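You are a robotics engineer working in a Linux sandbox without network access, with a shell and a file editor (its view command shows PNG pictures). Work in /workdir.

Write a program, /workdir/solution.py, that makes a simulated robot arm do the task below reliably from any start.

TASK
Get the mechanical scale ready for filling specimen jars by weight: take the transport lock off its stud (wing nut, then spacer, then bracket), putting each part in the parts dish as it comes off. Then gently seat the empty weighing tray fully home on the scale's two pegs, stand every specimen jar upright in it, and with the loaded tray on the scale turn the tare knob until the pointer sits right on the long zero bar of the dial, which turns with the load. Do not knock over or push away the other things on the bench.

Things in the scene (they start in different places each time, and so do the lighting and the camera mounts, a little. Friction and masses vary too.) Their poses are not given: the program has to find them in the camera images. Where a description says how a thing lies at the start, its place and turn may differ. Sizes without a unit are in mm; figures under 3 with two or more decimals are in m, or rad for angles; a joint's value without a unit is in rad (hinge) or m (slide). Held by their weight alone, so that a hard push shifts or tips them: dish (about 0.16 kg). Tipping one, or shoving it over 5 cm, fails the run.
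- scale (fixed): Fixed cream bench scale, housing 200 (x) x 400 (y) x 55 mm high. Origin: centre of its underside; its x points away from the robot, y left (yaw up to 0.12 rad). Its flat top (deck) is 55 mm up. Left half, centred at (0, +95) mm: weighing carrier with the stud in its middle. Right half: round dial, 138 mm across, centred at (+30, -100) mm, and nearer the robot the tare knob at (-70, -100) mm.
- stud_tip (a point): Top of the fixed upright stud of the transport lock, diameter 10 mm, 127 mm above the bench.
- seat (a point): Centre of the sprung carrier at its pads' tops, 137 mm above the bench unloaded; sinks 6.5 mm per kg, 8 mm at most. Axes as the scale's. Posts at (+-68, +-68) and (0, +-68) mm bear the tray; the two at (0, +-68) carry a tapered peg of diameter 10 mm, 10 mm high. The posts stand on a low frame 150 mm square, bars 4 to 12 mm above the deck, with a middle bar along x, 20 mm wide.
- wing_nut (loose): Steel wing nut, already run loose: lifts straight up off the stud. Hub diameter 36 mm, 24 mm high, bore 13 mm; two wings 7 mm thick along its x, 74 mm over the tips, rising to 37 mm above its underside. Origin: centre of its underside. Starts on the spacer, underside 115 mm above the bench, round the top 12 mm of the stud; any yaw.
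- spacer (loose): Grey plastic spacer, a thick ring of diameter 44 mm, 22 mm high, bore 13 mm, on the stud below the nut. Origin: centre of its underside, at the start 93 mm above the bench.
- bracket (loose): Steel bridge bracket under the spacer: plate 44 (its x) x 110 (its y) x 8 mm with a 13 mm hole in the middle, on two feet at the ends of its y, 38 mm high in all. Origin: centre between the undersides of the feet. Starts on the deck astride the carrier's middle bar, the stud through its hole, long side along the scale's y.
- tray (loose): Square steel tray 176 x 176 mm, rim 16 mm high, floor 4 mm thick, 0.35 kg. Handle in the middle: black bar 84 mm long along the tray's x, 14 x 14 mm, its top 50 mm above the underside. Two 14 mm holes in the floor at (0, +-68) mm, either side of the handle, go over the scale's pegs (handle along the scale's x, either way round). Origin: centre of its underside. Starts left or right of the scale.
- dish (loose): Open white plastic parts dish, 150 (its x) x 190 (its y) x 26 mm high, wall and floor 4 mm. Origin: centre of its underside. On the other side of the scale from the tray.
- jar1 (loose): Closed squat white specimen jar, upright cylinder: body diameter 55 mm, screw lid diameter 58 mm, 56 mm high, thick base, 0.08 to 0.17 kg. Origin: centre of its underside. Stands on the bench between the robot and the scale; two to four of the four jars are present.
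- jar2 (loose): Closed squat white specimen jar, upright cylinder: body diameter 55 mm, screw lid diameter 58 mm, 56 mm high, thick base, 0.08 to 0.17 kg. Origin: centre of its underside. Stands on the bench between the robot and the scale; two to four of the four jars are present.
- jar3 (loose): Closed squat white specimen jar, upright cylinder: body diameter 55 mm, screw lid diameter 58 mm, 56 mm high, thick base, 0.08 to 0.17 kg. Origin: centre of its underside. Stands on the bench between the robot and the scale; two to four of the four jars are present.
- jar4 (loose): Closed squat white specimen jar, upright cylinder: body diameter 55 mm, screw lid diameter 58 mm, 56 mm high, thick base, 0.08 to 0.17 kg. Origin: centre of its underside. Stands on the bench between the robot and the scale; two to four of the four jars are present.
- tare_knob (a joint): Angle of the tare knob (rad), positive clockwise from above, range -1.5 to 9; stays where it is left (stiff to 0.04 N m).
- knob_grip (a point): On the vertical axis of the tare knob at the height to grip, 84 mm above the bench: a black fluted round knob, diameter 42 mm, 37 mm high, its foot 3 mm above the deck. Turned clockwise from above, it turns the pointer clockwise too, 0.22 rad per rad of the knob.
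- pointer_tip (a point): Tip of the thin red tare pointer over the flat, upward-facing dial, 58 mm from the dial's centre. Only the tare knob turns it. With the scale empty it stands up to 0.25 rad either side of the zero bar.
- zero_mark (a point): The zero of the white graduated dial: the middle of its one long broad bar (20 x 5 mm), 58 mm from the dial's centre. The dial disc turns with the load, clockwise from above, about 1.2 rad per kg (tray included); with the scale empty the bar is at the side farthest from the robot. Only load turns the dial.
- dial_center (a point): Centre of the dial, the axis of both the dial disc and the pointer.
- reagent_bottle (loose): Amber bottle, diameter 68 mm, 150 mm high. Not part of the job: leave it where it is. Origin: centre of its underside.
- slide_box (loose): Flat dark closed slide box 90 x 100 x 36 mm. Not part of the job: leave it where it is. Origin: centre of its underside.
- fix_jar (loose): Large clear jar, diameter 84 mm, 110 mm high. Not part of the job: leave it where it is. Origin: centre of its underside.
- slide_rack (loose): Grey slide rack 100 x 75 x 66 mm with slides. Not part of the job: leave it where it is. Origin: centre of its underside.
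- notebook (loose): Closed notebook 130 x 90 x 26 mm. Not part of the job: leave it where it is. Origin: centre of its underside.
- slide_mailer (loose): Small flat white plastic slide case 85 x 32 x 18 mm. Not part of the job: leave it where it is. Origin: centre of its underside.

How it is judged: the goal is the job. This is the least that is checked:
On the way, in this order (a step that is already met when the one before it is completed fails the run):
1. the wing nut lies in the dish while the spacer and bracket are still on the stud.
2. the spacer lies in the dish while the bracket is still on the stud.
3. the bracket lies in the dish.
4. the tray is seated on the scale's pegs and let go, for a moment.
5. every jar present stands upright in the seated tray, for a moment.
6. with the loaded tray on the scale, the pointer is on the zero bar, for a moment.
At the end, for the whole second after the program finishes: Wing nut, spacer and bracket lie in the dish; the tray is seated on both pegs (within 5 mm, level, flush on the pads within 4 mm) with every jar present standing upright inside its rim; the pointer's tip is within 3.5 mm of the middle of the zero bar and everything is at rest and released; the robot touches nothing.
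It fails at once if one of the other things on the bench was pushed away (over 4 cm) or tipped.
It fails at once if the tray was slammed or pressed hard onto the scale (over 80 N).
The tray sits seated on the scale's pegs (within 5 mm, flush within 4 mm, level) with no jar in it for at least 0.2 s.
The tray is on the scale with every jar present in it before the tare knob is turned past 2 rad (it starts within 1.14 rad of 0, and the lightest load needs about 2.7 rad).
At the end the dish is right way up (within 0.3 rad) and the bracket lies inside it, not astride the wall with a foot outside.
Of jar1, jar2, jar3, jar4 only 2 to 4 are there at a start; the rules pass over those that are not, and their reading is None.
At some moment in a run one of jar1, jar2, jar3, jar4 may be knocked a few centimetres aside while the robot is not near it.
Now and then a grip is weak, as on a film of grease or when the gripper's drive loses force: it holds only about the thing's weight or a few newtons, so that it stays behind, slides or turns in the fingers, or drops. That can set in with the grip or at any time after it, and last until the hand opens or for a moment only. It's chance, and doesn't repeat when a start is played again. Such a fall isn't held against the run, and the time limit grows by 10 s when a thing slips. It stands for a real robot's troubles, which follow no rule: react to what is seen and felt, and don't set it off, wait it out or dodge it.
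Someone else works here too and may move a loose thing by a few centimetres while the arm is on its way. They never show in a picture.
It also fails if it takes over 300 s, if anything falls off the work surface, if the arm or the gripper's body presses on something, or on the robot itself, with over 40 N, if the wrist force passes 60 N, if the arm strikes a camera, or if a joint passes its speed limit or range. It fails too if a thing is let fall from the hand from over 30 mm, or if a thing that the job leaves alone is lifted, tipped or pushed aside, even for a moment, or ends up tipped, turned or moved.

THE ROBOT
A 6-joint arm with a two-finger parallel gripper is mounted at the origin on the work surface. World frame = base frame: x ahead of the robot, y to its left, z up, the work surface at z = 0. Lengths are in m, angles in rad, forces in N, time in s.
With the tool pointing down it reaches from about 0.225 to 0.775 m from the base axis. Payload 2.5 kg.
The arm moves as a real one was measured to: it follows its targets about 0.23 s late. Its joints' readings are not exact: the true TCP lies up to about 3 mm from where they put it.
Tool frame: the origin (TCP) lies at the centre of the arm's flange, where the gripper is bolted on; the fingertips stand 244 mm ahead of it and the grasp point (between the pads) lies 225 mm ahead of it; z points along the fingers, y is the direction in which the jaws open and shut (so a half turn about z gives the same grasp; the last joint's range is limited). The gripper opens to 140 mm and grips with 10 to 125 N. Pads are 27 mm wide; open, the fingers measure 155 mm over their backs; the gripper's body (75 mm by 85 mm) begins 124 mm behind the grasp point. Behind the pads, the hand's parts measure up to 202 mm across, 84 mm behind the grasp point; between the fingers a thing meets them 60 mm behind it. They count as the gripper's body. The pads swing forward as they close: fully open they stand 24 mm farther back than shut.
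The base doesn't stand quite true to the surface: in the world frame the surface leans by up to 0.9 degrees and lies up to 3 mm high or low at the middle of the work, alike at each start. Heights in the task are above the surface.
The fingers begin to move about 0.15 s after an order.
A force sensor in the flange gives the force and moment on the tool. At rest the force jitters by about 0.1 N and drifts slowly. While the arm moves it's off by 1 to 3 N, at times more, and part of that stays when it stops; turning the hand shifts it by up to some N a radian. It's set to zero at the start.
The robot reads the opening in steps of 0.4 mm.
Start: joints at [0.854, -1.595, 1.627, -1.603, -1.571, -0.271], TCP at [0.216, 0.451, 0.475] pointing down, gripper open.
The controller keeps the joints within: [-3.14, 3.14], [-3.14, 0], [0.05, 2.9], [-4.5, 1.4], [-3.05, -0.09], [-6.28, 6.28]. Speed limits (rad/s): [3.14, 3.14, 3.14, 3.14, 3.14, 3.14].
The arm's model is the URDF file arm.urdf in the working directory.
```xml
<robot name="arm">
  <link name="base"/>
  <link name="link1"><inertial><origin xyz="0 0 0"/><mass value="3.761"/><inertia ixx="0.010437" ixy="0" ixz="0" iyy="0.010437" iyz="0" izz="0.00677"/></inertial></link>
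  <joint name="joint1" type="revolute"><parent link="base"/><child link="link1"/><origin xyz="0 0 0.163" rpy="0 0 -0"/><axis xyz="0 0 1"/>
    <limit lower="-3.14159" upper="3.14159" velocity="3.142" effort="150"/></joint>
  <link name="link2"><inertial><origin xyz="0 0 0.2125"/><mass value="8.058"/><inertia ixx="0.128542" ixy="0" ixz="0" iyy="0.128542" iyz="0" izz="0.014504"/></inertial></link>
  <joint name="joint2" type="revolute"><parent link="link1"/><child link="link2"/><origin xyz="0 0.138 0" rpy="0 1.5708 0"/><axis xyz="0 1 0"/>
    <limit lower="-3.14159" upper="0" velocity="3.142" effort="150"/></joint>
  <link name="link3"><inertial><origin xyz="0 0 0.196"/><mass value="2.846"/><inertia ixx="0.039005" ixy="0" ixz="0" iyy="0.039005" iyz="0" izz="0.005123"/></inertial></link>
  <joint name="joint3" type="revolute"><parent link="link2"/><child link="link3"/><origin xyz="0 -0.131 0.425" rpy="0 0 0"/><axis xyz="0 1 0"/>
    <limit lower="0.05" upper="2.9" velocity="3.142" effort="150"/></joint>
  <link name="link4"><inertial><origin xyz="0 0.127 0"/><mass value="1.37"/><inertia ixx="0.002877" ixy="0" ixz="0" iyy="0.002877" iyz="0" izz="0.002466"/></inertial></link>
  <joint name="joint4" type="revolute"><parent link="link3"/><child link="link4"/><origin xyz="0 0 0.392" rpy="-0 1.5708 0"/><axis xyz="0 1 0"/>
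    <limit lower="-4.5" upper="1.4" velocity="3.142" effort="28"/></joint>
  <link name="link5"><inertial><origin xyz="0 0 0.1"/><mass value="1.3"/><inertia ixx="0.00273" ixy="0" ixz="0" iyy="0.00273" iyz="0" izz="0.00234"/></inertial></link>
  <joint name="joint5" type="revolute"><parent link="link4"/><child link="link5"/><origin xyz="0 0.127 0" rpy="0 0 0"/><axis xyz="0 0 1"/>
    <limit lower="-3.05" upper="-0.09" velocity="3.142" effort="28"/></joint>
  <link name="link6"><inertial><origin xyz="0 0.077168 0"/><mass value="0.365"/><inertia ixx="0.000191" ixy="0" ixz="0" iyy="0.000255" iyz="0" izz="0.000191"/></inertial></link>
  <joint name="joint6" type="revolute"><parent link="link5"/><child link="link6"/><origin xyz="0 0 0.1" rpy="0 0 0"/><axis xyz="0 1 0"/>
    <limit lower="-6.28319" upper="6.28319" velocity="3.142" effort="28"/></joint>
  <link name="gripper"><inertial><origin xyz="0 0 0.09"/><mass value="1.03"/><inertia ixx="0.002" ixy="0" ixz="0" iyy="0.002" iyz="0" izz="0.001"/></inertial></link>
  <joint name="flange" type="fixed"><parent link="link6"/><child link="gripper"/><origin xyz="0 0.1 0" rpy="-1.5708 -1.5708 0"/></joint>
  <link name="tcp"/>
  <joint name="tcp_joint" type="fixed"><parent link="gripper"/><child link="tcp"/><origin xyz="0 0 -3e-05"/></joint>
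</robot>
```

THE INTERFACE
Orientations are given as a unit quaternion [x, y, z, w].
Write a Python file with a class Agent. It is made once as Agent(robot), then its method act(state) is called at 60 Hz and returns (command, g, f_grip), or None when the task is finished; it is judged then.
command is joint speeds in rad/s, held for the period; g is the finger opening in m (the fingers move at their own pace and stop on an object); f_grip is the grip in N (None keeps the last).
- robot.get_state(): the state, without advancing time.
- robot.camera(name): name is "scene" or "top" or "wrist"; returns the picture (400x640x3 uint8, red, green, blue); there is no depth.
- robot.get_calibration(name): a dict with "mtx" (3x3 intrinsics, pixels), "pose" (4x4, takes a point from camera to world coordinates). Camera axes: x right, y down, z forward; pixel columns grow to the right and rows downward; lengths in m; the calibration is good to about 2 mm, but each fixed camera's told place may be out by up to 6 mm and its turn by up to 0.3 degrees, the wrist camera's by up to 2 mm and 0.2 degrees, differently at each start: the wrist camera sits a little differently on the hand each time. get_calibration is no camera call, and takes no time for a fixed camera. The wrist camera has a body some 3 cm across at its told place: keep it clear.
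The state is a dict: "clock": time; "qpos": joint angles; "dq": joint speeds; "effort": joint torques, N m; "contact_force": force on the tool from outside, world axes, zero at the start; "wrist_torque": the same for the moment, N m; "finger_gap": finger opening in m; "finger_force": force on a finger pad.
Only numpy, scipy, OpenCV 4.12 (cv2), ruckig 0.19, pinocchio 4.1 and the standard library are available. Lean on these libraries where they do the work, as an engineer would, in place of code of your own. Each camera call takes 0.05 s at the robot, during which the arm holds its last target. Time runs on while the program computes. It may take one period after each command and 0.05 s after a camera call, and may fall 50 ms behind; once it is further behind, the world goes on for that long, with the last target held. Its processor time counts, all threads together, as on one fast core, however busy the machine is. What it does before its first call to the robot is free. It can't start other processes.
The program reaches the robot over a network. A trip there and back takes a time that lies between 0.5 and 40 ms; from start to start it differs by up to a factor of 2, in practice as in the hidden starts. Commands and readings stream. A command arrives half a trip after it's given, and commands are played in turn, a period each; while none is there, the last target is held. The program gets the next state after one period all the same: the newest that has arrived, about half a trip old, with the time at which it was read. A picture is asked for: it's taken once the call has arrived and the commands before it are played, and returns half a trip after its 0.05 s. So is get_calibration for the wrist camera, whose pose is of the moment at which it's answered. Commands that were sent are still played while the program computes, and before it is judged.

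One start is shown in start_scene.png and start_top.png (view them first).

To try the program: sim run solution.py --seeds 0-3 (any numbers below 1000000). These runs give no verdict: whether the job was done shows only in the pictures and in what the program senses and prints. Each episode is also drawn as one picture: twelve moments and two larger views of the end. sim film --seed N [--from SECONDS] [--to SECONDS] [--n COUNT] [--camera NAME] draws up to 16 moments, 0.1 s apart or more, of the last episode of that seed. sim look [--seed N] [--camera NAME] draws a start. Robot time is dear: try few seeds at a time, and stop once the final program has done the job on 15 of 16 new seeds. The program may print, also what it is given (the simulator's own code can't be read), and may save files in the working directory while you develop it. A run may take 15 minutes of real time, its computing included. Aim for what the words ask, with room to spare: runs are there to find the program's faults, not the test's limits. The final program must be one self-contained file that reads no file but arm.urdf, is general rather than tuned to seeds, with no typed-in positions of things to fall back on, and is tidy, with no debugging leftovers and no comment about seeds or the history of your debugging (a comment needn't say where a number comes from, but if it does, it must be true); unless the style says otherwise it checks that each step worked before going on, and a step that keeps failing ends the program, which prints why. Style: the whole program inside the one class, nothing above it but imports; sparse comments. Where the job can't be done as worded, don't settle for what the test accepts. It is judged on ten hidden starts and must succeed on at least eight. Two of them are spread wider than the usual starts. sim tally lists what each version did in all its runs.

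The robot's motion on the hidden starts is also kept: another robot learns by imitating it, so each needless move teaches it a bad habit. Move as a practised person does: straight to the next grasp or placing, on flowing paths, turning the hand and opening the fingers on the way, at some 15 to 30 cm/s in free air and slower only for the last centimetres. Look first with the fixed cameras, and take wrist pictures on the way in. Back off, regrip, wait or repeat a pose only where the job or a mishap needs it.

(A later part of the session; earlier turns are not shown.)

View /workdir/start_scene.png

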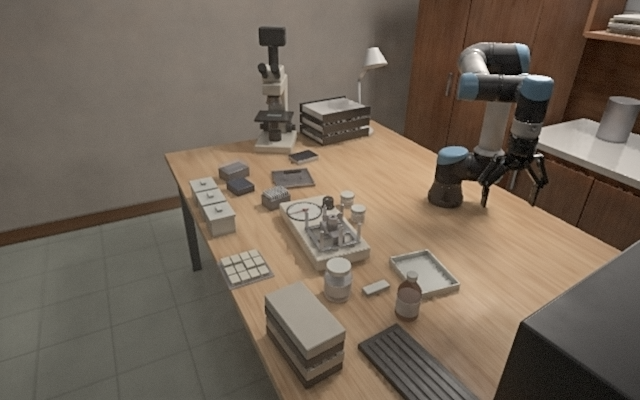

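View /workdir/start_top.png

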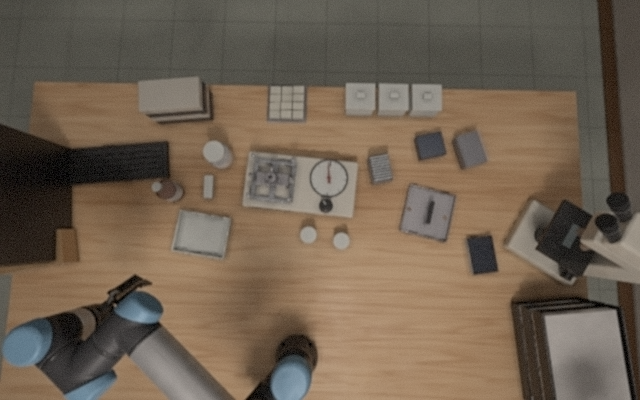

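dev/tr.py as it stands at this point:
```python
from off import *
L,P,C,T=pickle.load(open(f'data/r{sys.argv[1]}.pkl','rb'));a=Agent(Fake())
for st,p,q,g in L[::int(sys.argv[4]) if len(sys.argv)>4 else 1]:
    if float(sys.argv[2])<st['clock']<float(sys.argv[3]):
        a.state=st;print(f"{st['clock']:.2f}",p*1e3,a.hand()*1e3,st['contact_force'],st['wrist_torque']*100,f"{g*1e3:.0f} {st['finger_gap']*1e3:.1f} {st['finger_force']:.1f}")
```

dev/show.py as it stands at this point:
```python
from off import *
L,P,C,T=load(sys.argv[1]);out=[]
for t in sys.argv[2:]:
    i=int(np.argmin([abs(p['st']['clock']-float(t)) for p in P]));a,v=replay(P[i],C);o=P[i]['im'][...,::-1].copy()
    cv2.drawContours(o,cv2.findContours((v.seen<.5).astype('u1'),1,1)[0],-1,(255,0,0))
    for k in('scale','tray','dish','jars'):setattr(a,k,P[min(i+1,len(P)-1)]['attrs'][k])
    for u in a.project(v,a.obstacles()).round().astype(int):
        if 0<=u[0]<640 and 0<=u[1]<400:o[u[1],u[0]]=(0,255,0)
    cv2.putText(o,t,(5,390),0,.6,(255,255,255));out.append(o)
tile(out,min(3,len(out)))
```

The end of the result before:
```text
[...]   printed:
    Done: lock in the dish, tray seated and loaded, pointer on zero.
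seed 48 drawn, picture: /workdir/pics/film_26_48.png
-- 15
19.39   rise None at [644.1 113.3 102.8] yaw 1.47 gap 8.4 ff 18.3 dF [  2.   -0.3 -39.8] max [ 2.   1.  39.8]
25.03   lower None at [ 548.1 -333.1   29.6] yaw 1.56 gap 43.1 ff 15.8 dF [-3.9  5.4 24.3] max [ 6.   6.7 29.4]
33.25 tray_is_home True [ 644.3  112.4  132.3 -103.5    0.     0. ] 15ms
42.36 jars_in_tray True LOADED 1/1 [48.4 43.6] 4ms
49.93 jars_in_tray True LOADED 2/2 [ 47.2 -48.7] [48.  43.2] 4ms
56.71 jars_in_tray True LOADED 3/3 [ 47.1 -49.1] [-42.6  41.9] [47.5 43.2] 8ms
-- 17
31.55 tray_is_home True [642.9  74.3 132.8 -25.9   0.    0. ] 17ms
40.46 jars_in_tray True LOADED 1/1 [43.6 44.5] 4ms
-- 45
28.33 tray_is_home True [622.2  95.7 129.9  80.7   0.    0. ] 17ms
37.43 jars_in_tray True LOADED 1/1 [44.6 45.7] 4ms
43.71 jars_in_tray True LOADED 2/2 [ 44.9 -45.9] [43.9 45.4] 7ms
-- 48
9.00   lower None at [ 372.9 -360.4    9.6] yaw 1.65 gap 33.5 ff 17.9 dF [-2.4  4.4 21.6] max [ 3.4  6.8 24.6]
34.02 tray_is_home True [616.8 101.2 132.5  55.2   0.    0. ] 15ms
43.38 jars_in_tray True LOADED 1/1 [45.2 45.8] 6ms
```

```bash
cd /workdir; python3 dev/tr.py 15 19.0 19.65 2; python3 dev/tr.py 15 21.1 25.1 12; python3 dev/tr.py 48 4.5 9.1 12; python3 dev/show.py 15 23.3 23.8; cp data/m.png data/a.png;  python3 dev/show.py 48 6.9 7.6; python3 -c "
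import cv2,numpy as np;cv2.imwrite('data/m.png',np.vstack([cv2.imread(f'data/{k}.png') for k in 'am']))"
```

View /workdir/data/m.png

```text
19.01 [ 644.8  113.2   78.1 1469.3    0.     0. ] [644.9 113.2  76.9] [-0.6  0.2  1.7] [ 2.8 -6.4  4.6] 0 43.5 12.6
19.04 [ 644.8  113.2   80.1 1469.3    0.     0. ] [644.9 113.2  76.9] [-0.7  0.4  0.3] [  4.2 -11.2   2.8] 0 43.5 12.6
19.07 [ 644.8  113.2   83.1 1469.3    0.     0. ] [644.7 113.2  77.1] [-1.   0.2 -1.1] [ 3.3 -3.4  2.8] 0 43.5 12.5
19.11 [ 644.8  113.2   86.7 1469.3    0.     0. ] [644.6 113.2  77.8] [-1.3  0.5 -2.1] [ 3.2 -3.4  3. ] 0 43.5 12.3
19.14 [ 644.8  113.2   90.7 1469.3    0.     0. ] [644.5 113.3  79.2] [-1.1  0.1 -1.9] [ 3.6 -4.3  2.3] 0 43.5 12.0
19.18 [ 644.8  113.2   94.7 1469.3    0.     0. ] [644.5 113.2  81.3] [-0.3 -0.6 -1.7] [ 1.9 -0.1  0.5] 0 43.5 11.9
19.21 [ 644.8  113.2   98.7 1469.3    0.     0. ] [644.5 113.3  84. ] [-1.5 -0.5 -1.2] [2.5 3.  1.9] 0 43.1 11.9
19.24 [ 644.8  113.2  102.7 1469.3    0.     0. ] [644.6 113.2  87.2] [-1.5 -0.4 -1.6] [2.3 2.3 3.3] 0 43.1 11.9
19.27 [ 644.8  113.2  106.7 1469.3    0.     0. ] [644.7 113.2  90.7] [-1.7  0.1 -1.5] [1.6 0.5 3.1] 0 42.7 11.8
19.31 [ 644.8  113.2  110.7 1469.3    0.     0. ] [644.8 113.2  94.4] [-1.7  0.8 -0.1] [ 2.1 -3.3  2.7] 0 31.1 0.0
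19.34 [ 644.8  113.2  114.7 1469.3    0.     0. ] [644.9 113.2  98.2] [-1.1  0.8  0.1] [ 3.3 -0.4  2.3] 0 17.6 0.0
19.38 [ 644.8  113.2  118.7 1469.3    0.     0. ] [644.4 113.2 101.7] [  0.8   0.  -39.2] [ -22.3 -129.6    2.9] 0 8.4 18.6
19.41 [ 644.8  113.2  122.8 1469.3    0.     0. ] [644.1 113.2 104. ] [ 13.5   0.2 -39.9] [  -6.6 -479.1    5.8] 0 8.4 17.8
19.44 [ 644.8  113.2  127.1 1469.3    0.     0. ] [644.1 113.1 107.1] [ 11.5  -0.5 -36.1] [ -17.4 -425.4    5.3] 0 8.4 16.6
19.48 [ 644.8  113.2  132.2 1469.3    0.     0. ] [644.1 113.1 110.8] [ 10.8  -0.5 -33.4] [ -25.2 -370.8    4. ] 0 8.4 15.2
19.51 [ 644.8  113.2  138.2 1469.3    0.     0. ] [644.1 113.  114.8] [  9.5  -1.  -29.4] [ -28.8 -313.8    3.3] 0 8.4 13.5
19.54 [ 644.8  113.2  145.  1469.3    0.     0. ] [644.2 113.  119.3] [  6.7  -0.1 -25.3] [ -27.2 -250.7    4.3] 0 8.4 11.3
19.57 [ 644.8  113.2  152.2 1469.3    0.     0. ] [644.2 113.  124.3] [  4.4  -0.3 -25.6] [ -27.9 -218.1    5.4] 0 7.6 11.2
19.61 [ 644.8  113.2  159.5 1469.2    0.     0. ] [644.5 113.1 130.4] [-0.7  0.9 -0.3] [ 2.9 -7.9  2.7] 64 0.8 0.0
19.64 [ 644.7  113.3  166.6 1469.     0.     0. ] [645.  113.2 137.4] [-1.1  0.3  0.4] [ 1.5 -2.3  2.7] 64 0.0 0.0
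21.29 [ 644.7  113.3   80.1 1469.     0.     0. ] [644.8 113.4  77. ] [-0.6  0.1  0.5] [  4.6 -16.1   3.1] 0 43.5 12.3
21.49 [ 644.7  113.3  102.7 1469.     0.     0. ] [644.5 113.4  87.2] [-1.4  0.8 -2.6] [ 0.8 -2.2  3.3] 0 43.5 12.2
21.69 [ 644.7  113.3  127.1 1469.     0.     0. ] [644.8 113.3 109.7] [-0.7 -0.4 -1.2] [ 0.9 -2.1  1.8] 0 43.5 12.2
21.89 [ 644.7  113.3  166.8 1469.     0.     0. ] [644.9 113.3 138. ] [-2.   0.5 -2.7] [ 1.5 -2.2  3.2] 0 43.5 12.2
22.09 [ 644.5  112.2  200.8 1469.2    0.     0. ] [645.6 113.3 178.6] [-0.1  0.4 -0.6] [ 4.2 -2.9  3.6] 0 43.5 12.2
22.29 [ 639.    87.7  204.6 1474.3    0.     0. ] [643.7 106.5 201. ] [0.  2.2 0.4] [22.  -3.8  2. ] 0 43.1 14.0
22.49 [ 627.5   35.7  204.6 1485.     0.     0. ] [636.   71.3 204. ] [ 0.4  1.7 -0.5] [11.4 -2.9  1.3] 0 43.1 14.0
22.69 [ 615.4  -18.9  204.6 1496.3    0.     0. ] [624.8  19.1 204.5] [-1.5  0.2 -2.1] [ 2.2 -2.5  3.5] 0 43.1 14.0
22.89 [ 603.3  -73.6  204.6 1507.6    0.     0. ] [612.9 -35.3 204.5] [-0.2  1.9 -1.1] [1.4 0.1 2. ] 0 43.1 14.0
23.09 [ 591.2 -128.3  204.6 1518.9    0.     0. ] [600.9 -89.8 204.5] [-1.   0.9 -0.5] [ 3.5 -0.5  2.5] 0 43.1 14.0
23.29 [ 579.1 -183.   204.6 1530.1    0.     0. ] [ 588.8 -144.3  204.5] [-0.9  0.5 -2.9] [ 2.3 -0.8  2.2] 0 43.1 14.0
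23.55 [ 567.  -237.6  199.6 1541.4    0.     0. ] [ 573.4 -213.8  203.4] [-1.8 -0.2 -1.2] [-24.6   4.9   0.6] 0 43.1 14.0
23.75 [ 555.  -291.9  164.  1552.6    0.     0. ] [ 563.8 -258.   189.1] [-2.1  0.1  1.7] [ 7.7 -1.5  2.6] 0 43.1 14.0
23.95 [ 547.2 -327.1  120.  1559.9    0.     0. ] [ 553.5 -304.9  150.4] [-1.9  0.6 -0.9] [-14.9   1.5   3.5] 0 43.1 14.0
24.20 [ 547.  -332.    78.9 1561.5    0.     0. ] [ 547.2 -330.7  102.4] [-0.6 -1.9  0. ] [-4.9  3.   4.2] 0 43.1 14.0
24.40 [ 547.5 -332.7   48.4 1562.2    0.     0. ] [ 547.6 -332.7   67.6] [-1.8  0.1 -0.8] [ 2.4 -1.9  3. ] 0 43.1 14.0
24.60 [ 547.5 -332.7   35.3 1562.2    0.     0. ] [ 547.4 -332.7   44.3] [-0.8 -0.2 -1.9] [ 2.  -1.   3.5] 0 43.1 14.0
24.80 [ 547.5 -332.7   29.5 1562.2    0.     0. ] [ 547.4 -332.7   33.7] [-0.7  0.4 -1.5] [3.1 0.3 2.1] 0 43.1 14.0
25.00 [ 547.5 -332.7   30.7 1562.2    0.     0. ] [ 548.  -333.    29.5] [-7.1  6.7 29.5] [221.9 228.1   0. ] 0 43.1 16.4
4.51 [ 617.5  101.7  133.3 2164.2    0.     0. ] [617.3 101.7 121.8] [-1.3  1.8 -1.7] [-1.7  0.3 -2.6] 0 33.9 14.0
4.71 [ 617.5  101.6  167.1 2164.2    0.     0. ] [617.6 101.6 143. ] [-0.   2.  -1.1] [-0.8  1.5 -2.8] 0 34.3 5.6
4.91 [ 610.1   88.2  186.7 2149.1    0.     0. ] [616.9  99.3 175. ] [ 0.7  2.  -0.1] [12.6 -7.9 -2.2] 0 33.5 16.2
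5.11 [ 586.2   44.5  186.9 2100.2    0.     0. ] [603.4  74.6 185.6] [ 0.8  3.4 -0.9] [10.2 -5.  -3. ] 0 33.5 16.2
5.31 [ 559.3   -4.6  186.9 2045.1    0.     0. ] [578.9  28.7 187.1] [ 0.2  1.5 -0.3] [-1.   1.5 -2.6] 0 33.5 16.2
5.51 [ 532.4  -53.7  186.9 1990.1    0.     0. ] [552.4 -20.1 187.2] [ 0.  -0.6 -0.6] [-0.2  1.7 -1.6] 0 33.5 16.2
5.71 [ 505.5 -102.8  186.9 1935.     0.     0. ] [525.6 -69.1 187.2] [-0.4  1.6 -1.3] [-1.8  1.4 -3.1] 0 33.5 16.2
5.91 [ 478.6 -151.9  186.9 1880.     0.     0. ] [ 498.7 -118.2  187.1] [ 1.4  1.9 -1.6] [ 0.1  2.1 -1.8] 0 33.5 16.2
6.11 [ 451.7 -201.   186.9 1824.9    0.     0. ] [ 471.9 -167.2  187. ] [0.3 3.7 0.7] [-2.1  3.6 -2.9] 0 33.5 16.2
6.31 [ 424.8 -250.2  186.9 1769.9    0.     0. ] [ 445.1 -216.1  187. ] [-0.6  2.1 -0.4] [-1.6  1.6 -2.5] 0 33.5 16.2
6.57 [ 397.9 -299.3  176.  1714.8    0.     0. ] [ 412.2 -275.8  184.7] [0.2 2.  0.1] [-0.9  2.7 -2.3] 0 33.5 16.2
6.77 [ 372.1 -346.4  135.3 1662.     0.     0. ] [ 390.1 -317.   163.1] [-0.3  1.4 -1.5] [ 0.8  0.9 -2. ] 0 33.5 16.2
6.97 [ 360.4 -367.6   91.4 1638.2    0.     0. ] [ 369.1 -355.2  121.9] [-1.7  0.8 -1.4] [-16.7  10.3  -1.8] 0 33.5 16.2
7.22 [ 367.7 -363.1   60.4 1645.7    0.     0. ] [ 362.2 -367.    75.8] [ 0.1 -0.2 -0.3] [-6.4 12.6 -0.7] 0 33.5 16.2
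7.47 [ 372.4 -359.6   57.1 1651.     0.     0. ] [ 371.5 -360.4   58.4] [ 0.6  0.9 -0.6] [ 5.  -4.  -0.9] 0 33.5 16.2
7.67 [ 372.4 -359.6   45.1 1651.     0.     0. ] [ 372.5 -359.7   53.3] [-0.   1.2 -0.7] [ 1.1  1.9 -1.3] 0 33.5 16.2
7.87 [ 372.4 -359.6   33.4 1651.     0.     0. ] [ 372.4 -359.6   41. ] [ 0.6  0.7 -0.3] [ 1.4  3.3 -0.8] 0 33.5 16.2
8.07 [ 372.4 -359.6   27.5 1651.     0.     0. ] [ 372.4 -359.6   31.8] [-0.2  1.2  0.5] [ 0.7  3.3 -1.4] 0 33.5 16.2
8.27 [ 372.4 -359.6   22.3 1651.     0.     0. ] [ 372.4 -359.6   26.1] [-0.2  0.9 -0.9] [ 0.2  2.2 -1.3] 0 33.5 16.2
8.47 [ 372.4 -359.6   17.1 1651.     0.     0. ] [ 372.4 -359.6   20.8] [ 0.   0.6 -0.3] [ 0.5  2.1 -1. ] 0 33.5 16.2
8.67 [ 372.4 -359.6   11.9 1651.     0.     0. ] [ 372.4 -359.6   15.6] [-0.2  1.2  0. ] [ 1.   2.1 -1.3] 0 33.5 16.2
8.87 [ 372.4 -359.6    7.6 1651.     0.     0. ] [ 372.4 -359.6   10.4] [ 0.1  1.2 -0.7] [-0.2  1.7 -0.9] 0 33.5 16.2
9.07 [ 372.4 -359.6    9.5 1651.     0.     0. ] [ 372.9 -360.3    9.6] [-0.2  1.2 11.1] [ 7.8  4.8 -1.1] 44 33.5 17.1
```

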